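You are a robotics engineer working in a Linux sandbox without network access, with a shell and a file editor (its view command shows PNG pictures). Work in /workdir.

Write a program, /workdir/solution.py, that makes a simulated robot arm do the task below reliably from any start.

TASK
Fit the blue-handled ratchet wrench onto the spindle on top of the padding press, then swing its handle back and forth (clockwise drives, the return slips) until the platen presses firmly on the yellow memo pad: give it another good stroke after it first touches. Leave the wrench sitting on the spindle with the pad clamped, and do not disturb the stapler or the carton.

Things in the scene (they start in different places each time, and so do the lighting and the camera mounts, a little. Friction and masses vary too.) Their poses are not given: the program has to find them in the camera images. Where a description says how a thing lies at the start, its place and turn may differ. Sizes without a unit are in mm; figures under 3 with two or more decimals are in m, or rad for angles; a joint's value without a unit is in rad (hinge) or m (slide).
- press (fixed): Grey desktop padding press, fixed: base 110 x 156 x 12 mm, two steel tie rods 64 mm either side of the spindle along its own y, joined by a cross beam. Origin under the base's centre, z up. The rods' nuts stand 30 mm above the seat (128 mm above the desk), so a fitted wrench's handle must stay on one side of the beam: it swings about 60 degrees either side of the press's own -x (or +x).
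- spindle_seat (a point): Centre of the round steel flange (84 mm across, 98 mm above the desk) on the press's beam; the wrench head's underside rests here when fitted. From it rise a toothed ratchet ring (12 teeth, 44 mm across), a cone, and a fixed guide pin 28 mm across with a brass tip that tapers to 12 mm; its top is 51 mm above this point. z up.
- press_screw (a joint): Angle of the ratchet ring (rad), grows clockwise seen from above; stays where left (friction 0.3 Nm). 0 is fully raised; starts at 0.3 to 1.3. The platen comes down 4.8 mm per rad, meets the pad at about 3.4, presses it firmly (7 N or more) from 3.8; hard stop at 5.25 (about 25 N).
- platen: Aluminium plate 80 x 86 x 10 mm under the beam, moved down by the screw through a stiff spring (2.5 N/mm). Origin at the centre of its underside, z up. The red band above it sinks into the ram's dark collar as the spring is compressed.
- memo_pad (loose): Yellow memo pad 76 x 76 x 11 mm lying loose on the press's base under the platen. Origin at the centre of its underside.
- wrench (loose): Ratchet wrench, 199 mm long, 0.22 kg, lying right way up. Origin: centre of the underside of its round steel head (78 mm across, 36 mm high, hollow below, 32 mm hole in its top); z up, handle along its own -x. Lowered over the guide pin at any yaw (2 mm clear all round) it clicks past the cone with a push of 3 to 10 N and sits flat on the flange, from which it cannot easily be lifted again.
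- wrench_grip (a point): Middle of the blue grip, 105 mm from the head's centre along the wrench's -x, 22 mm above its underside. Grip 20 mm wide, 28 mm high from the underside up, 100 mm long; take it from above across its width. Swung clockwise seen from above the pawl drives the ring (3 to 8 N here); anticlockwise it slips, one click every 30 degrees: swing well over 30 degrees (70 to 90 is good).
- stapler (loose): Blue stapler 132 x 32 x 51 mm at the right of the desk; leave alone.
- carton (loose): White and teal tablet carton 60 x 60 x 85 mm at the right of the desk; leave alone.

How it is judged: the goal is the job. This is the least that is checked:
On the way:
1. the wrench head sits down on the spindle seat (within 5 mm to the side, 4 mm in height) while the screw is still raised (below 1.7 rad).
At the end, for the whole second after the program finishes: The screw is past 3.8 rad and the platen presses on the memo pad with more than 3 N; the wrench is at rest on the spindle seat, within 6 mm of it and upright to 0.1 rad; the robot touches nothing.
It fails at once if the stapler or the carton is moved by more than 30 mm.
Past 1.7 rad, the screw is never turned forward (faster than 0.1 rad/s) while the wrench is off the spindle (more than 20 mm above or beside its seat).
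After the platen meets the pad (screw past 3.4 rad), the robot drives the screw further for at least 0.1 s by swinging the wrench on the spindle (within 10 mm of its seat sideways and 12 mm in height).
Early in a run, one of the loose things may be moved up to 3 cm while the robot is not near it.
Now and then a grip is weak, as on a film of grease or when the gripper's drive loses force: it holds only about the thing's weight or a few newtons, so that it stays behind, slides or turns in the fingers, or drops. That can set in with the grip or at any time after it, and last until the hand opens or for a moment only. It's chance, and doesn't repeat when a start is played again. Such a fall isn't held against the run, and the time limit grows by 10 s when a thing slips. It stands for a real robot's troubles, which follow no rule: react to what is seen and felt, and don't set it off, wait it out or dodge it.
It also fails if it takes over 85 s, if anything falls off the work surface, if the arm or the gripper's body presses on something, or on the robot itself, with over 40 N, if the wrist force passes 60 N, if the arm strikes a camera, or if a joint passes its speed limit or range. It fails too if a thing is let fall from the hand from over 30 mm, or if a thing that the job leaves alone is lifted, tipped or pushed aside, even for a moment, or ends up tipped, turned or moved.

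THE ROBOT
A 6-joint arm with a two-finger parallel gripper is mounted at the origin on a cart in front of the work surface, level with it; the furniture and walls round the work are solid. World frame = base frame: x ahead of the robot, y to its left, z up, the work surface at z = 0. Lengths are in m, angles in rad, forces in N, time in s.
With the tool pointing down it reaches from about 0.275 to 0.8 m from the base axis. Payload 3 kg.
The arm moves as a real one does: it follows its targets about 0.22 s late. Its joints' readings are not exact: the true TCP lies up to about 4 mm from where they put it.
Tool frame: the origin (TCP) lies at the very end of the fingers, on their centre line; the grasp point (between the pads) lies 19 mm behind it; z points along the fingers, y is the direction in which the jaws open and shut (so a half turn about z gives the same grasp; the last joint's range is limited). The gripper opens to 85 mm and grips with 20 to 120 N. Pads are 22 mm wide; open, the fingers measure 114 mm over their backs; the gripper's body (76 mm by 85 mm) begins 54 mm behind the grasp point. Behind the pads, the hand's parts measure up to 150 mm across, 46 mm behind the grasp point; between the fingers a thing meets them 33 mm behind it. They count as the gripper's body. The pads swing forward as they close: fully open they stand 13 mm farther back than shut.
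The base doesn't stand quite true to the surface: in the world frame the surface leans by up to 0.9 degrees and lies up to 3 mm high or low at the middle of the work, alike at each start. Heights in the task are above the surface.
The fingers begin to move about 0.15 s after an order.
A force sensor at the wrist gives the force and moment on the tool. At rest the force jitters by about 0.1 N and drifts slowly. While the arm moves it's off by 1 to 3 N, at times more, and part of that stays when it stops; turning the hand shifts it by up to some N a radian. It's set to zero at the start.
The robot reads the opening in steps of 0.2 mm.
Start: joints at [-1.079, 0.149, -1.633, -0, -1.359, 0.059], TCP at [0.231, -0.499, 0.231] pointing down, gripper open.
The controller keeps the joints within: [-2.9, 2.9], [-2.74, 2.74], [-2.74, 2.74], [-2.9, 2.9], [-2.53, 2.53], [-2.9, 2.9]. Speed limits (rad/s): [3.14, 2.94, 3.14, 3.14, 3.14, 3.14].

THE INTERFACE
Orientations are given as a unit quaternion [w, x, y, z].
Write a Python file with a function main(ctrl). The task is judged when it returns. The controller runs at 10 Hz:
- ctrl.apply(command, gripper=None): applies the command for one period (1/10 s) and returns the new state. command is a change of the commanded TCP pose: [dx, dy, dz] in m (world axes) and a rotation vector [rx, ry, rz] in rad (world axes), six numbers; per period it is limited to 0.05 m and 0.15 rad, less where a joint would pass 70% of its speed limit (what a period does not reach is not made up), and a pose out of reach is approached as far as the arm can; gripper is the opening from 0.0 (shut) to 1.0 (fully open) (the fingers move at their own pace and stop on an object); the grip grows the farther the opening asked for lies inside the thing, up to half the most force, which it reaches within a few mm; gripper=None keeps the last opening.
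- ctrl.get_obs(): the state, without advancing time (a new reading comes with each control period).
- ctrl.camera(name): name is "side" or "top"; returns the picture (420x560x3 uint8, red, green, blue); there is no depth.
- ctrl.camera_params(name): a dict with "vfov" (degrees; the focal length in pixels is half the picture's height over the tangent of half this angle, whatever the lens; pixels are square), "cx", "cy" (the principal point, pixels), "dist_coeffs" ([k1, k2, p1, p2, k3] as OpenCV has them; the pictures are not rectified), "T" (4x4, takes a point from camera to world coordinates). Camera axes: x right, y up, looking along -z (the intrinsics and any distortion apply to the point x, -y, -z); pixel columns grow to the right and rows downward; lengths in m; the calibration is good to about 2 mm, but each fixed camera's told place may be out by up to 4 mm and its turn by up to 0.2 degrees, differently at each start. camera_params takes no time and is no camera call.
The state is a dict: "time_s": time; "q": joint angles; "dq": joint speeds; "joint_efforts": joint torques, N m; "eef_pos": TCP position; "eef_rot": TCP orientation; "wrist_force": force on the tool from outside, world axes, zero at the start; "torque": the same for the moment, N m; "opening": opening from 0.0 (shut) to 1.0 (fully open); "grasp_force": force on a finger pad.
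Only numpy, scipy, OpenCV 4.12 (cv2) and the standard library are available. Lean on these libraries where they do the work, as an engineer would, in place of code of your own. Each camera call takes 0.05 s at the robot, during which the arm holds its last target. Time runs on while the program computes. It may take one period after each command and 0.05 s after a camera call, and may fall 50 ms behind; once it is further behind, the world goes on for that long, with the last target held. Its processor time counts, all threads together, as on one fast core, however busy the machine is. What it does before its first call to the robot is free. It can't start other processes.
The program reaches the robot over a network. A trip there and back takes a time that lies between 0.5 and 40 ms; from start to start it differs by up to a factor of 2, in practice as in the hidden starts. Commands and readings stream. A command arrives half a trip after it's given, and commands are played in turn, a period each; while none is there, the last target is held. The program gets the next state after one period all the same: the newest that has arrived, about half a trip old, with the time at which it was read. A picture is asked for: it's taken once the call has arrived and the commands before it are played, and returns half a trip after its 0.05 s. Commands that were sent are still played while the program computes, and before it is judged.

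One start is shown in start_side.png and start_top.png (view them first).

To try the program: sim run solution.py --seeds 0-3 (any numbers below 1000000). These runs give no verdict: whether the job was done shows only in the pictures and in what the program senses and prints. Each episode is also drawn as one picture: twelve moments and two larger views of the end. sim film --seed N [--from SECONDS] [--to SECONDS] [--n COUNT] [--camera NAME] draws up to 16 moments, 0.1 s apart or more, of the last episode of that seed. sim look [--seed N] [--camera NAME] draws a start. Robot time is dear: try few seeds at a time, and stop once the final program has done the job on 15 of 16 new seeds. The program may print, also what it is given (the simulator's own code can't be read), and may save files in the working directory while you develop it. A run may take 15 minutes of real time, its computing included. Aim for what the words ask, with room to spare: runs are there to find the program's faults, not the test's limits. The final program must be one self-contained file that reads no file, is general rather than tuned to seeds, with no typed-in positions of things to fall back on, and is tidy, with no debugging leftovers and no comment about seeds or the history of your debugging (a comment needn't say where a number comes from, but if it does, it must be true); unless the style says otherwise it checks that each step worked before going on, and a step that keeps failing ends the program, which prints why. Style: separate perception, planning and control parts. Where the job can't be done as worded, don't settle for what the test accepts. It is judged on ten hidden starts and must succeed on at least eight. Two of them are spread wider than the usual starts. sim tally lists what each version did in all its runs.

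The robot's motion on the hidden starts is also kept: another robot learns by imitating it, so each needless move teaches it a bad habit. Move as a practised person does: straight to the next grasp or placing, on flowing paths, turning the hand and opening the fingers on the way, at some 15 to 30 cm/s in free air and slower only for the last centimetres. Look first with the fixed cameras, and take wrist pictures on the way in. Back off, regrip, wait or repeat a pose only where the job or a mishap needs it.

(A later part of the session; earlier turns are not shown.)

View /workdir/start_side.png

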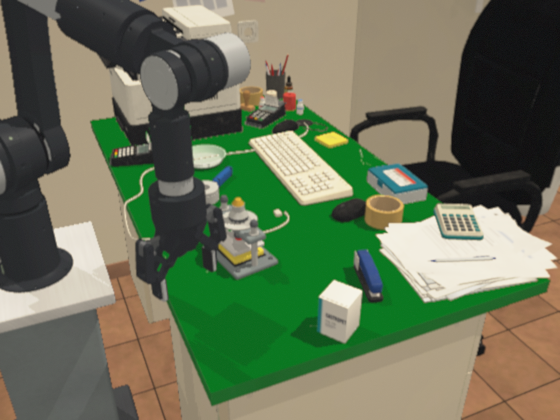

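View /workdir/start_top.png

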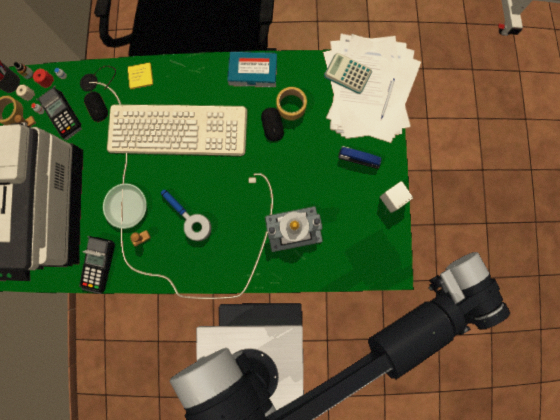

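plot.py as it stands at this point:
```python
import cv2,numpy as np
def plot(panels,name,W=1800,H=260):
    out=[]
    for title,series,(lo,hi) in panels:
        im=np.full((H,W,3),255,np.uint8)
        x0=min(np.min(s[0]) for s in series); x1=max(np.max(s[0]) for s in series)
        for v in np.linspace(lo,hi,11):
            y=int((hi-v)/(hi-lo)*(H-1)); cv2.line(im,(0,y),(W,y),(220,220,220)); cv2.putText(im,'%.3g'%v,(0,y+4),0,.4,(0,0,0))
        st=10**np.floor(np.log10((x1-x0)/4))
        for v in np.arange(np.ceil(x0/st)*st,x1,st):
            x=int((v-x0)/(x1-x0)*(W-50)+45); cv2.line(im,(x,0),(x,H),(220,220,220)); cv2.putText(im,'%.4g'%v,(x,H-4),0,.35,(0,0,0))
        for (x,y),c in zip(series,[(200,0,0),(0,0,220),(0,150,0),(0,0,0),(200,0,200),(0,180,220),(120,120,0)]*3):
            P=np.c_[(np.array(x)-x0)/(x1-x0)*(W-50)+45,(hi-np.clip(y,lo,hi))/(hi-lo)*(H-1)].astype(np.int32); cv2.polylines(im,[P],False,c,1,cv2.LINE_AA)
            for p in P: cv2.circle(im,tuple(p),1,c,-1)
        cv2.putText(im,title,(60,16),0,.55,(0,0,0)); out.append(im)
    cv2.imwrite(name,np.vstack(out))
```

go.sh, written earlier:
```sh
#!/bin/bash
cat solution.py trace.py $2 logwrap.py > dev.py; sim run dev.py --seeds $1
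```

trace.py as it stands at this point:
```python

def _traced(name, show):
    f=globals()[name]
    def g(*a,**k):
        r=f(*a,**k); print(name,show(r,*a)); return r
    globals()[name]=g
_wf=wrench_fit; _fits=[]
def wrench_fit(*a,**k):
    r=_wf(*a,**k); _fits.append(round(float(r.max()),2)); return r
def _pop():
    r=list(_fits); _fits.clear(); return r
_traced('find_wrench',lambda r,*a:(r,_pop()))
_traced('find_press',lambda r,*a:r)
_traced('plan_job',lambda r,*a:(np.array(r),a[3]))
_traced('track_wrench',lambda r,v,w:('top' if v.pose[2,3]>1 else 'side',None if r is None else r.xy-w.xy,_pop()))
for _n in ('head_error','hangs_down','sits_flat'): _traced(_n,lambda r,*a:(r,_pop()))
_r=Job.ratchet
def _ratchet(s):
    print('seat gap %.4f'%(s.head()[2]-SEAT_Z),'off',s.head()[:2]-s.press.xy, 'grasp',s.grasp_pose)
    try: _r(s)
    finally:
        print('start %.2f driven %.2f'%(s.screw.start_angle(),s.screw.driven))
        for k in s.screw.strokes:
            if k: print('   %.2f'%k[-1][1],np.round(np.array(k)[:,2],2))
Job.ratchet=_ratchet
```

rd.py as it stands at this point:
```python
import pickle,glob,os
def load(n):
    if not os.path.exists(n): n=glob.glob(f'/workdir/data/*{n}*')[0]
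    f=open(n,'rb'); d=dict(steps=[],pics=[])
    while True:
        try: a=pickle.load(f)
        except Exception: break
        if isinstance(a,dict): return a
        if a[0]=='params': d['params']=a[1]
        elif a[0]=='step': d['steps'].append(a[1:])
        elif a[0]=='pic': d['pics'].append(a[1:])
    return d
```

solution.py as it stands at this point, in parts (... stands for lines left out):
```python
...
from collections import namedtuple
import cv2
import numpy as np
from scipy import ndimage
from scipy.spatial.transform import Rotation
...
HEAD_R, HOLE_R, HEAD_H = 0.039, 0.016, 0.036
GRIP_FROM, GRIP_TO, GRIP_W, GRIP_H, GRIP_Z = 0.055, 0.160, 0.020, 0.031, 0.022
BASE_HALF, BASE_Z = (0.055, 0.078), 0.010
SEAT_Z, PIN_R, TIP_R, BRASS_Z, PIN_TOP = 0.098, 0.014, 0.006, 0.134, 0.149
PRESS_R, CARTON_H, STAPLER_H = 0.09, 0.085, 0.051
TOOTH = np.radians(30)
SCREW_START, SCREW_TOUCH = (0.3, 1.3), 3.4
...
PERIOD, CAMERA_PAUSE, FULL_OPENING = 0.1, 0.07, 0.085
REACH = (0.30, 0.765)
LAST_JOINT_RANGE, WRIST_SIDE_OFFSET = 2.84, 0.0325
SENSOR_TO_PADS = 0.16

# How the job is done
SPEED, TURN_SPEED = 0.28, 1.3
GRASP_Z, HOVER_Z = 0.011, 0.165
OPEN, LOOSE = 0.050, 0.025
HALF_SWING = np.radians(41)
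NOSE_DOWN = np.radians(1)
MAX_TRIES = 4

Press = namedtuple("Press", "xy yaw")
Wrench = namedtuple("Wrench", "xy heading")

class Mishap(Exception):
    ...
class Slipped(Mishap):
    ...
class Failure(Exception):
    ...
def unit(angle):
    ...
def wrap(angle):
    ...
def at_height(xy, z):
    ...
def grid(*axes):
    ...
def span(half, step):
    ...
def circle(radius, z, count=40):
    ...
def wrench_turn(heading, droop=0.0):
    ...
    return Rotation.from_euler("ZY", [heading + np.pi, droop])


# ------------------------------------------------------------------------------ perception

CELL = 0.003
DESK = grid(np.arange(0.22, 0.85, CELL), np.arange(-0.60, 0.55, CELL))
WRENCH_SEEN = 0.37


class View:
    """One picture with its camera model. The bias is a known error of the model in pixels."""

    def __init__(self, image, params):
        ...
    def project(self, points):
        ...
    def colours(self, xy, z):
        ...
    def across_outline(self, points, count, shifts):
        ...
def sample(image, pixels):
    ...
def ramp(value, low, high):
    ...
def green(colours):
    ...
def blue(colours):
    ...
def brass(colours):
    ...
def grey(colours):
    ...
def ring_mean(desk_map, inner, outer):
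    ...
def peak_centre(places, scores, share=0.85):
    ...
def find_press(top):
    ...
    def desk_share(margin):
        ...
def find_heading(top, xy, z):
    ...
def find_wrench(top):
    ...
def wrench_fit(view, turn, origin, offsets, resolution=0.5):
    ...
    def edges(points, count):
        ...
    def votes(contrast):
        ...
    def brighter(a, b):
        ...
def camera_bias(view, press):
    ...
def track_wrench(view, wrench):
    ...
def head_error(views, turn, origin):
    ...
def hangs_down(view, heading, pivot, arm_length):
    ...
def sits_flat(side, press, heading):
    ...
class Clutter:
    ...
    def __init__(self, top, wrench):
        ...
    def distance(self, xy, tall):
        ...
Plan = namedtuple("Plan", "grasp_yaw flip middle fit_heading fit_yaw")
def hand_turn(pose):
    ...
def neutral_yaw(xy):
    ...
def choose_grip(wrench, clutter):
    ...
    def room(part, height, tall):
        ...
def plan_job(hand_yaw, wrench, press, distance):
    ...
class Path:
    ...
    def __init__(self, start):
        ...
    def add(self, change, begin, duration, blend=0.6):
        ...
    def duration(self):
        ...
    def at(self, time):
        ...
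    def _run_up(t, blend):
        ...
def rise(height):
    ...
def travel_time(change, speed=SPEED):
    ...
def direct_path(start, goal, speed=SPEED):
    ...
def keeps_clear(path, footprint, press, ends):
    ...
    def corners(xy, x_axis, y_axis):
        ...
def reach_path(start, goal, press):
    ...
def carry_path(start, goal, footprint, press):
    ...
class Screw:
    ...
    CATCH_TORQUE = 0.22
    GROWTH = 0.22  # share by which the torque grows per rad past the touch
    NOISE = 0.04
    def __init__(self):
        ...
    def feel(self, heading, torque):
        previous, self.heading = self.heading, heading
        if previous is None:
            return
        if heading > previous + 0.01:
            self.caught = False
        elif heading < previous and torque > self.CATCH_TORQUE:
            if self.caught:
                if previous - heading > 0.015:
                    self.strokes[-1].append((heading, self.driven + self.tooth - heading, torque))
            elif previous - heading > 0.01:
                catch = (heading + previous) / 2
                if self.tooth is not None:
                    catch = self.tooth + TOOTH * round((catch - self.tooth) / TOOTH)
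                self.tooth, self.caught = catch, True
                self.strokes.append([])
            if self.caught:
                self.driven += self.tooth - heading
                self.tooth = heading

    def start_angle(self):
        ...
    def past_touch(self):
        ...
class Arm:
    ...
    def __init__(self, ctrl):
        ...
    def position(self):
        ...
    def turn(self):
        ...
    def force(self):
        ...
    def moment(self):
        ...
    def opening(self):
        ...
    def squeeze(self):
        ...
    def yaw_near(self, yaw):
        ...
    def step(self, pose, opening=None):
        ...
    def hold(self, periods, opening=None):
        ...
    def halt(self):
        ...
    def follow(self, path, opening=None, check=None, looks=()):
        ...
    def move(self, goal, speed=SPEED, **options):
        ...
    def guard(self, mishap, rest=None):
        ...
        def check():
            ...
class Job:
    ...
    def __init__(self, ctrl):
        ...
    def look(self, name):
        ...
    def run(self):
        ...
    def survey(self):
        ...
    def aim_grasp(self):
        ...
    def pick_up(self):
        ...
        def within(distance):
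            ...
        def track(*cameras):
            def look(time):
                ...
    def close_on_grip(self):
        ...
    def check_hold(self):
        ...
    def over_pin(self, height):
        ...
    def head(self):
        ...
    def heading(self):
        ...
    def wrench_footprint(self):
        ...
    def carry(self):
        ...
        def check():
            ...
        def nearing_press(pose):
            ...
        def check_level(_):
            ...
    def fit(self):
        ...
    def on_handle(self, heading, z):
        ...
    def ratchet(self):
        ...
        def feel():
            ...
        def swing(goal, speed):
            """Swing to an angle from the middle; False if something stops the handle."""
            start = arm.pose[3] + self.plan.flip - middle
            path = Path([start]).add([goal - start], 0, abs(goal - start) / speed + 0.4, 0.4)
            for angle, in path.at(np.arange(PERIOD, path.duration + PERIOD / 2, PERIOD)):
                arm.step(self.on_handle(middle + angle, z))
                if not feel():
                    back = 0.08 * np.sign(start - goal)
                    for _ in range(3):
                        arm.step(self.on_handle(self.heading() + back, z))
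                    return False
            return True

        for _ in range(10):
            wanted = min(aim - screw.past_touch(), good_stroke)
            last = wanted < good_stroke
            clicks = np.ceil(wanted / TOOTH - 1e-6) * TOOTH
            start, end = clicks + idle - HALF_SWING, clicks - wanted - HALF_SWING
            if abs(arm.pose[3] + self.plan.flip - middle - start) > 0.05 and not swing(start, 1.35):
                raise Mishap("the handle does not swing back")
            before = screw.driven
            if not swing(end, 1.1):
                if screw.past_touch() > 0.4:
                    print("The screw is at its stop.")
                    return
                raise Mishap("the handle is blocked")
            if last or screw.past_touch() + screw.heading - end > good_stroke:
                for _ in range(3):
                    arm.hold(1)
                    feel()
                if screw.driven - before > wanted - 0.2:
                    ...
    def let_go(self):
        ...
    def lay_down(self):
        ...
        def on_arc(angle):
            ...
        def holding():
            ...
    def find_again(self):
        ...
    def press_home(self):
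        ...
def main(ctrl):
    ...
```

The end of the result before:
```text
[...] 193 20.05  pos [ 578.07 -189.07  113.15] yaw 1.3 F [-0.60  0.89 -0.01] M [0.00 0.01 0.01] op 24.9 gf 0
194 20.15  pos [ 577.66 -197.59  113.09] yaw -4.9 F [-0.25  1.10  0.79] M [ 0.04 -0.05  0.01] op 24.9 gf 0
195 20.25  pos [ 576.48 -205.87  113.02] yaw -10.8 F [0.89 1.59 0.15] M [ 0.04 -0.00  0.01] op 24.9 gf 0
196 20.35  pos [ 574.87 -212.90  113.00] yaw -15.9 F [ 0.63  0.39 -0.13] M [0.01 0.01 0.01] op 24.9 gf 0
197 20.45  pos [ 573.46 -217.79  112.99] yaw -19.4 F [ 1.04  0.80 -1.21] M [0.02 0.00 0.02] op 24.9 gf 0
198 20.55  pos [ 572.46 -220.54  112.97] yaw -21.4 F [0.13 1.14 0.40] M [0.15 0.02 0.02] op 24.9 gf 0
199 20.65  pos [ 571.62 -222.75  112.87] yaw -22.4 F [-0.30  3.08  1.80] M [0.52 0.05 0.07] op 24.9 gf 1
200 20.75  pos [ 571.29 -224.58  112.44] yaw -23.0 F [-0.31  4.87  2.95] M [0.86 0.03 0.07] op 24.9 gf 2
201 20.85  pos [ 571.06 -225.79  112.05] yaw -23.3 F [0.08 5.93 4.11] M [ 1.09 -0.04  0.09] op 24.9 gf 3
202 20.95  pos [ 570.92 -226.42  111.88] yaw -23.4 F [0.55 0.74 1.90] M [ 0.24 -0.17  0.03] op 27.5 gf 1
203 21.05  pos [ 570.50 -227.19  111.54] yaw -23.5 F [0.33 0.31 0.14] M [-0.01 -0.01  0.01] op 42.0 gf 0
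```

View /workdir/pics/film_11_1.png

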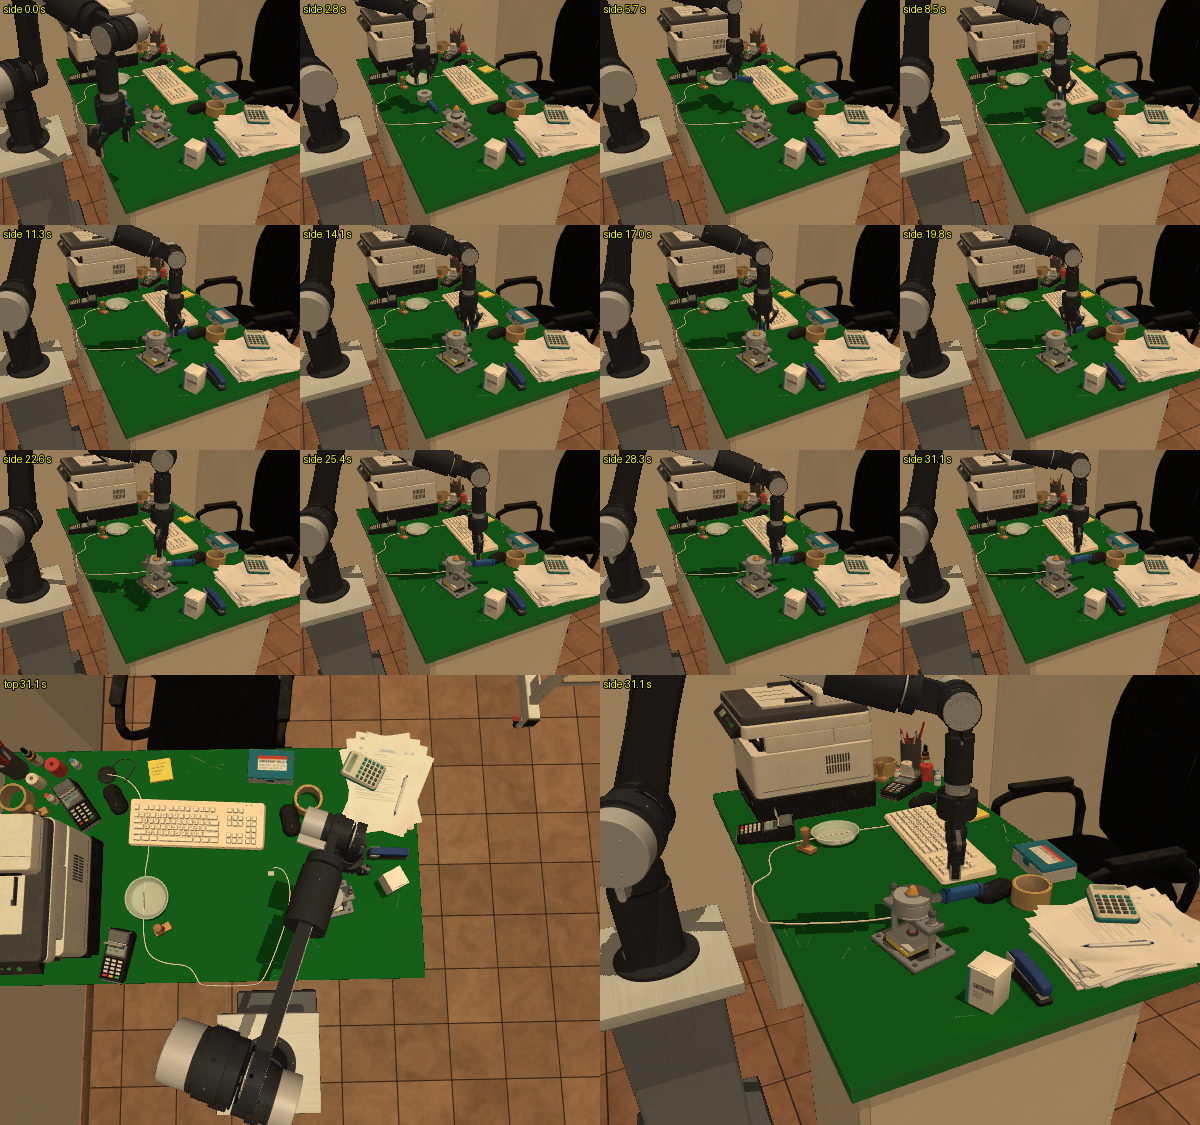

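```bash
cd /workdir; cat > t8.py <<'E'
from rd import *; from plot import *; from solution import unit
import sys
P=[]
for n,a,b,fl in (('r24587_22683',189,470,np.pi),('r24587_45296',223,470,np.pi),('r25199_45296',94,201,0)):
    S=[s[2] for s in load(n)['steps']][a-1:b]
    M=np.array([o['torque'] for o in S]); h=np.unwrap([2*np.arctan2(o['eef_rot'][2],o['eef_rot'][1]) for o in S])+fl
    M-=M[0]; f=(M[:,:2]*unit(h)).sum(1)/.16*.08+M[:,2]; h=np.degrees(h-h.min())
    cut=[i for i in range(1,len(h)-1) if h[i]<2 and h[i]<=h[max(0,i-8):i+8].min()]
    P.append((n,[(h[i:j],f[i:j]) for i,j in zip([0]+cut,cut+[len(h)]) if j>i+3],(-.3,.7)))
plot(P,'z.png',H=400)
E
python3 t8.py
```

View /workdir/z.png

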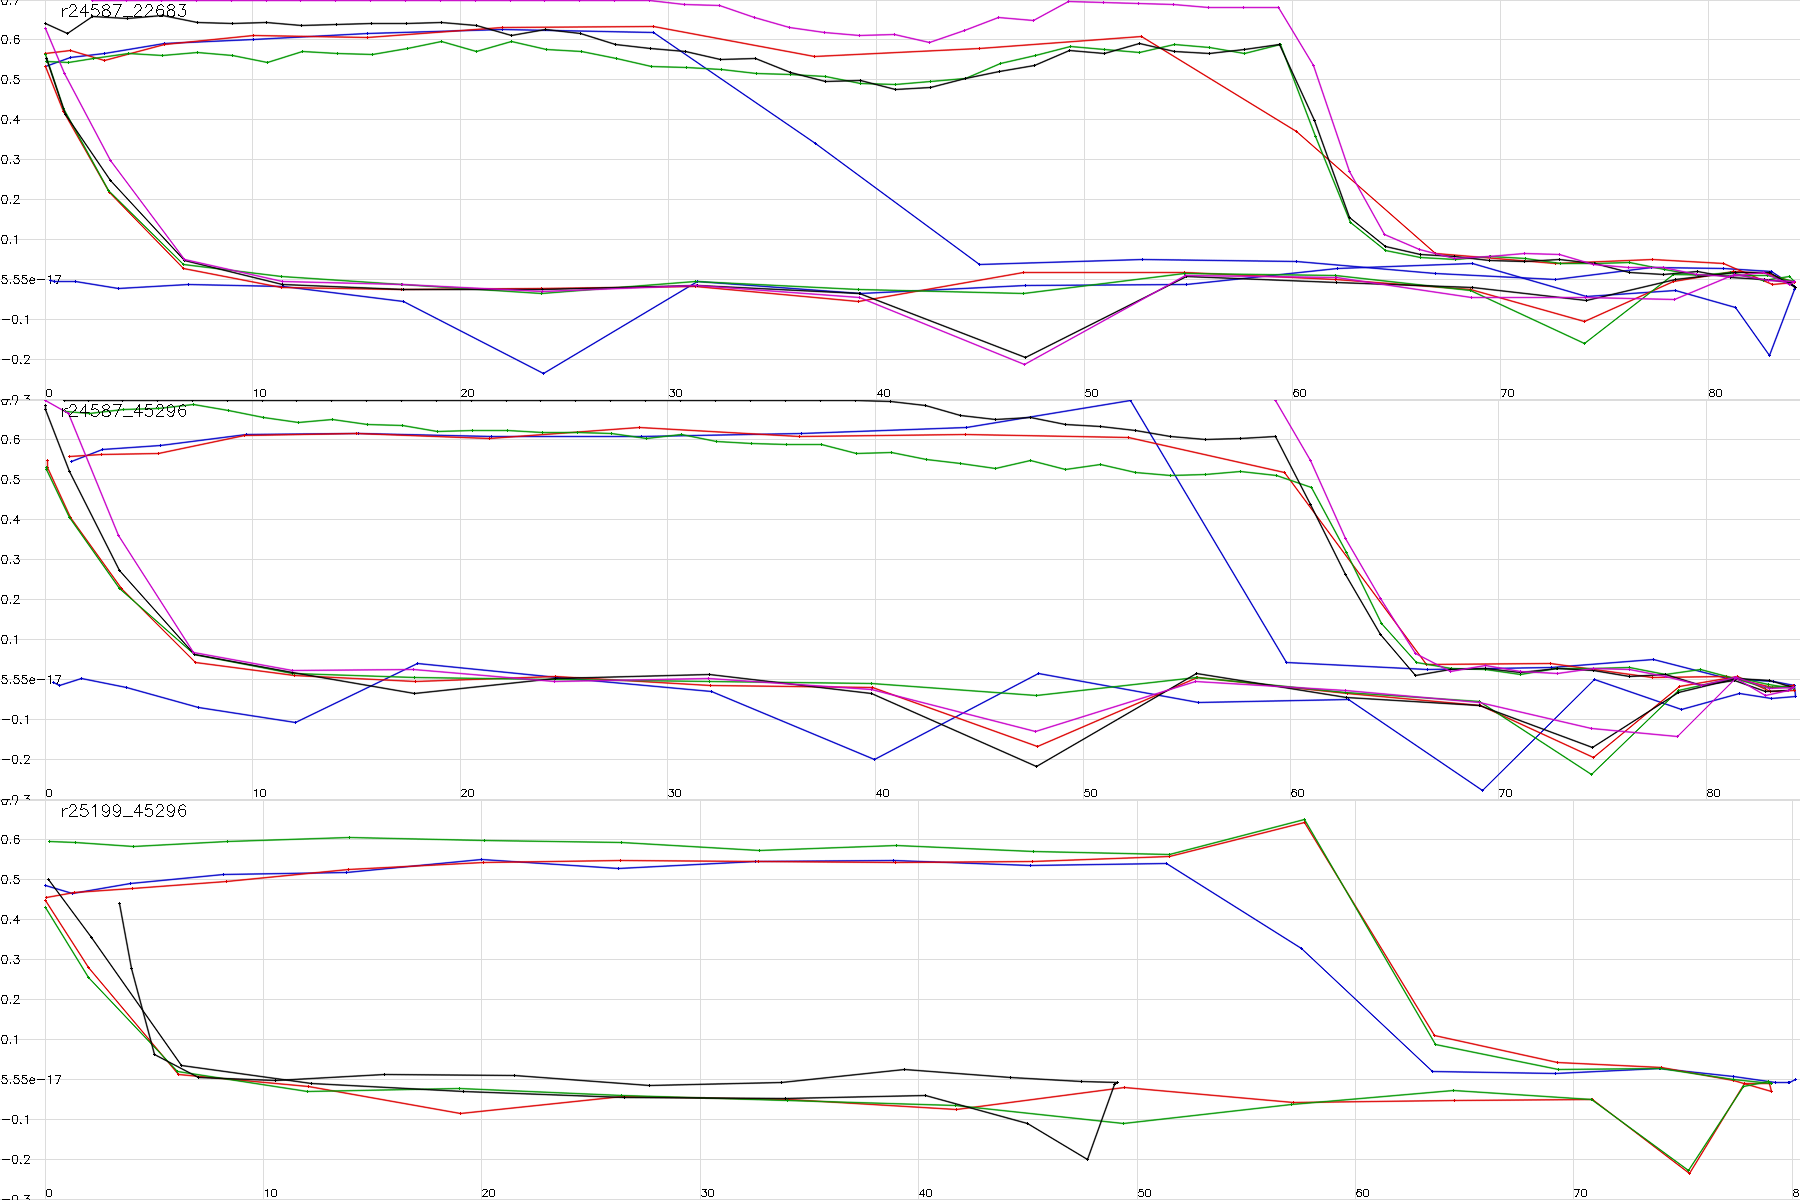

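```bash
cd /workdir; python3 - <<'E'
exec(open('ed.py').read())
rep("HALF_SWING = np.radians(41)","HALF_SWING = np.radians(46)")
rep("OPEN, LOOSE = 0.050, 0.025","OPEN, LOOSE = 0.050, 0.024")
rep("catch = (heading + previous) / 2","catch = heading")
rep("WRENCH_SEEN = 0.37","WRENCH_SEEN = 0.35")
rep('''            if last or screw.past_touch() + screw.heading - end > good_stroke:
''','''            if last or screw.past_touch() + screw.heading - end > good_stroke or screw.driven - before < 0.05:
''')
rep("if screw.driven - before > wanted - 0.2:","if screw.past_touch() > good_stroke or (last and screw.driven - before > wanted - 0.2):")
save()
s=open('trace.py').read()
s=s.replace("r=f(*a,**k); print(","r=f(*a,**k); LOG.put('call',name,LOG.n,[x for x in a if isinstance(x,(np.ndarray,float,Rotation))]); print(")
s=s.replace("        for k in s.screw.strokes:","        LOG.put('screw',s.screw.strokes,s.screw.driven)\n        for k in s.screw.strokes:")
open('trace.py','w').write(s)
s=open('rd.py').read()
s=s.replace("d=dict(steps=[],pics=[])","d=dict(steps=[],pics=[],call=[],screw=[],truth=[])").replace("    return d","        else: d[a[0]].append(a[1:])\n    return d")
open('rd.py','w').write(s)
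E
cat > hardstop.py <<'E'

_r2=Job.ratchet
def _ratchet2(s):
    rest=s.arm.moment; _r2(s); arm=s.arm; z=arm.pose[2]; m=s.plan.middle; d0=s.screw.driven; est=s.screw.start_angle()
    def feel():
        M=arm.moment-rest; h=s.heading(); t=M[2]+s.distance*(M[:2]@unit(h))/SENSOR_TO_PADS; s.screw.feel(h-m,t); return t
    for _ in range(2):
        a=arm.pose[3]+s.plan.flip-m
        for u in .5-.5*np.cos(np.linspace(0,np.pi,17)[1:]): arm.step(s.on_handle(m+a+u*(HALF_SWING-a),z)); feel()
        H=[]
        for a in np.r_[np.linspace(HALF_SWING,HALF_SWING-.4,5),np.arange(HALF_SWING-.44,-HALF_SWING,-.045),[-HALF_SWING]*3]:
            arm.step(s.on_handle(m+a,z)); t=feel(); H.append((s.screw.driven,t))
            if t>1.12:
                for _ in range(3): arm.step(s.on_handle(s.heading()+.08,z))
                H=np.array(H); knee=H[-1,0]-(H[-1,1]-.78)/6.5
                print('TRUTH start %.2f est %.2f final %.2f'%(5.25-knee,est,5.25-knee+d0),H[-6:].T); LOG.put('truth',5.25-knee); return
Job.ratchet=_ratchet2
E
./go.sh 2-5 hardstop.py | grep -v find_
```

```text
seed 2: ran (28.58 s, 0.06 s of it while the program computed)
  peaks (forces smoothed over 0.04 s; joint_speed as a share of its limit): {'wrist_N': 19.34, 'joint_speed': 0.41}
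  printed:
    log /workdir/data/r25281_89441.pkl
    [0 0.2s] plan_job (array([ 0.9129,  0.    , -0.2076,  0.5952,  0.5952]), np.float64(0.08))
    [12 1.5s] track_wrench ('top', array([0.0153, 0.0105]), [0.75])
    [18 2.2s] track_wrench ('side', array([0., 0.]), [0.55])
    [48 5.2s] hangs_down (np.False_, [0.28, 0.22, 0.2, 0.13, 0.12])
    [58 6.4s] head_error (array([ 0.0038,  0.0001, -0.0005]), [0.41, 0.45])
    [81 8.8s] sits_flat (np.True_, [0.31, 0.28, 0.22, 0.26])
    [81 8.8s] seat gap -0.0014 off [-0.0024  0.0003] grasp [ 0.5969 -0.1522  0.011   0.9129 -0.    ]
    [173 18.0s] start 1.15 driven 3.30
    [173 18.0s]    1.19 [0.55 0.49 0.57 0.6  0.59 0.6  0.59 0.57 0.57 0.54 0.54 0.51 0.52]
    [173 18.0s]    2.24 [0.5  0.54 0.55 0.58 0.57 0.58 0.59 0.58 0.54 0.55 0.51 0.51]
    [173 18.0s]    3.29 [0.5  0.58 0.64 0.64 0.66 0.65 0.65 0.67 0.67 0.65 0.64 0.66]
    [255 26.2s] TRUTH start 0.89 est 1.15 final 4.18 [[4.3396 4.3396 4.2974 4.3429 4.3877 4.4319]
     [0.0558 0.1997 0.5213 0.7844 1.0079 1.2374]]
    [265 27.3s] sits_flat (np.True_, [0.35, 0.27, 0.23, 0.18])
    [265 27.3s] Done: the screw is about 2.1 rad past the platen's first touch.
seed 3: ran (37.17 s, 0.06 s of it while the program computed)
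  peaks (forces smoothed over 0.04 s; joint_speed as a share of its limit): {'wrist_N': 23.24, 'joint_speed': 0.55}
  printed:
    log /workdir/data/r25281_44453.pkl
    [0 0.2s] plan_job (array([-1.3655,  3.1416,  3.1835,  2.3806, -0.7609]), np.float64(0.08))
    [21 2.4s] track_wrench ('top', array([ 0.0222, -0.0074]), [0.7])
    [28 3.1s] track_wrench ('side', array([0., 0.]), [0.43])
    [46 5.0s] Mishap: the grip has gone weak.
    [88 9.2s] plan_job (array([-1.3547,  3.1416,  3.1835,  2.3806, -0.7609]), np.float64(0.08))
    [94 9.9s] track_wrench ('top', array([0., 0.]), [0.54])
    [100 10.6s] track_wrench ('side', array([0., 0.]), [0.43])
    [125 13.2s] hangs_down (False, [0.35])
    [137 14.5s] head_error (array([-0.0019, -0.0001,  0.0002]), [0.39, 0.43])
    [163 17.2s] sits_flat (np.True_, [0.47, 0.21, 0.14, 0.16])
    [163 17.2s] seat gap -0.0054 off [-0.0025 -0.0008] grasp [ 0.5676  0.1611  0.011  -1.3547  0.    ]
    [296 30.5s] start 1.05 driven 3.73
    [296 30.5s]    1.17 [0.65 0.64 0.66 0.68 0.68 0.7  0.66 0.57 0.56 0.58 0.58 0.56]
    [296 30.5s]    2.21 [0.68 0.7  0.66 0.68 0.71 0.68 0.59 0.59 0.57 0.59 0.59]
    [296 30.5s]    3.26 [0.74 0.71 0.67 0.71 0.77 0.74 0.65 0.66 0.68 0.69 0.71]
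    [296 30.5s]    3.72 [0.83 0.75 0.72 0.74 0.76 0.8 ]
    [339 34.8s] TRUTH start 0.93 est 1.05 final 4.67 [[4.182  4.227  4.2719 4.3169 4.3619 4.4069]
     [0.9115 0.8917 0.8754 0.9327 0.9412 1.3612]]
    [349 35.9s] sits_flat (np.True_, [0.39, 0.35, 0.19, 0.16])
    [349 35.9s] Done: the screw is about 1.9 rad past the platen's first touch.
seed 4: ran (70.18 s, 0.06 s of it while the program computed)
  peaks (forces smoothed over 0.04 s; joint_speed as a share of its limit): {'wrist_N': 18.99, 'joint_speed': 0.52}
  printed:
    log /workdir/data/r25281_63194.pkl
    [0 0.2s] plan_job (array([ 0.4909,  3.1416,  2.929 ,  2.1262, -1.0154]), np.float64(0.08))
    [10 1.3s] track_wrench ('top', array([0., 0.]), [0.76])
    [16 2.0s] track_wrench ('side', array([0., 0.]), [0.48])
    [48 5.3s] hangs_down (False, [0.39])
    [60 6.6s] head_error (array([ 0.0067, -0.003 , -0.    ]), [0.5, 0.32])
    [109 11.6s] sits_flat (np.True_, [0.25, 0.13, 0.1, 0.15])
    [109 11.6s] seat gap -0.0009 off [0.0021 0.0032] grasp [ 0.5886 -0.2736  0.011   0.4909  0.    ]
    [241 24.8s] start 1.24 driven 3.54
    [241 24.8s]    1.06 [0.49 0.51 0.5  0.52 0.53 0.54 0.53 0.52 0.5  0.47 0.46]
    [241 24.8s]    2.11 [0.47 0.52 0.53 0.54 0.54 0.54 0.56 0.54 0.52 0.5  0.48]
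    [241 24.8s]    3.16 [0.46 0.53 0.56 0.58 0.59 0.6  0.6  0.61 0.62 0.61 0.61]
    [241 24.8s]    3.53 [0.66 0.71 0.71 0.69 0.7 ]
    [351 35.9s] sits_flat (np.False_, [0.14, 0.13, 0.12, 0.12])
    [351 35.9s] Mishap: the wrench has not stayed on the seat.
    [401 41.1s] sits_flat (np.False_, [0.15, 0.19, 0.34, 0.4])
    [473 48.4s] sits_flat (np.False_, [0.17, 0.2, 0.29, 0.33])
    [473 48.4s] Mishap: the wrench does not sit flat on the seat.
    [500 51.3s] sits_flat (np.False_, [0.15, 0.19, 0.33, 0.37])
    [558 57.1s] sits_flat (np.False_, [0.17, 0.19, 0.27, 0.3])
    [558 57.1s] Mishap: the wrench does not sit flat on the seat.
    [585 60.0s] sits_flat (np.False_, [0.16, 0.19, 0.33, 0.37])
    [645 66.1s] sits_flat (np.False_, [0.18, 0.2, 0.24, 0.26])
    [645 66.1s] Mishap: the wrench does not sit flat on the seat.
    [672 68.9s] Stopped: the job went wrong 4 times.
seed 5: ran (28.86 s, 0.06 s of it while the program computed)
  peaks (forces smoothed over 0.04 s; joint_speed as a share of its limit): {'wrist_N': 20.71, 'joint_speed': 0.41}
  printed:
    log /workdir/data/r25282_99952.pkl
    [0 0.2s] plan_job (array([ 0.1917,  0.    , -0.1077,  0.6952,  0.6952]), np.float64(0.08))
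    [22 2.5s] track_wrench ('top', array([0., 0.]), [0.75])
    [28 3.2s] track_wrench ('side', array([0., 0.]), [0.48])
    [60 6.4s] hangs_down (False, [0.48])
    [71 7.7s] head_error (array([-0.0028, -0.0025,  0.0013]), [0.36, 0.48])
    [97 10.4s] sits_flat (np.True_, [0.43, 0.31, 0.28, 0.31])
    [97 10.4s] seat gap -0.0045 off [-0.0007  0.002 ] grasp [ 0.5704  0.2022  0.011   0.1917 -0.    ]
    [214 22.1s] start 1.33 driven 3.41
    [214 22.1s]    0.84 [0.54 0.55 0.55 0.56 0.53 0.52 0.54 0.54 0.5 ]
    [214 22.1s]    1.89 [0.54 0.54 0.54 0.57 0.56 0.57 0.54 0.54 0.55 0.55 0.5 ]
    [214 22.1s]    2.94 [0.54 0.54 0.57 0.6  0.6  0.62 0.63 0.62 0.66 0.65 0.6 ]
    [214 22.1s]    3.40 [0.66 0.68 0.59 0.73 0.69 0.7 ]
    [258 26.5s] TRUTH start 1.23 est 1.33 final 4.64 [[3.8934 3.9384 3.9834 4.0284 4.0729 4.1172]
     [0.7153 0.7295 0.7475 0.7776 1.1038 1.4001]]
    [268 27.6s] sits_flat (np.True_, [0.39, 0.28, 0.19, 0.14])
    [268 27.6s] Done: the screw is about 2.0 rad past the platen's first touch.
seed 2 drawn, picture: /workdir/pics/film_15_2.png
seed 3 drawn, picture: /workdir/pics/film_15_3.png
seed 4 drawn, picture: /workdir/pics/film_15_4.png
seed 5 drawn, picture: /workdir/pics/film_15_5.png
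4 run
```

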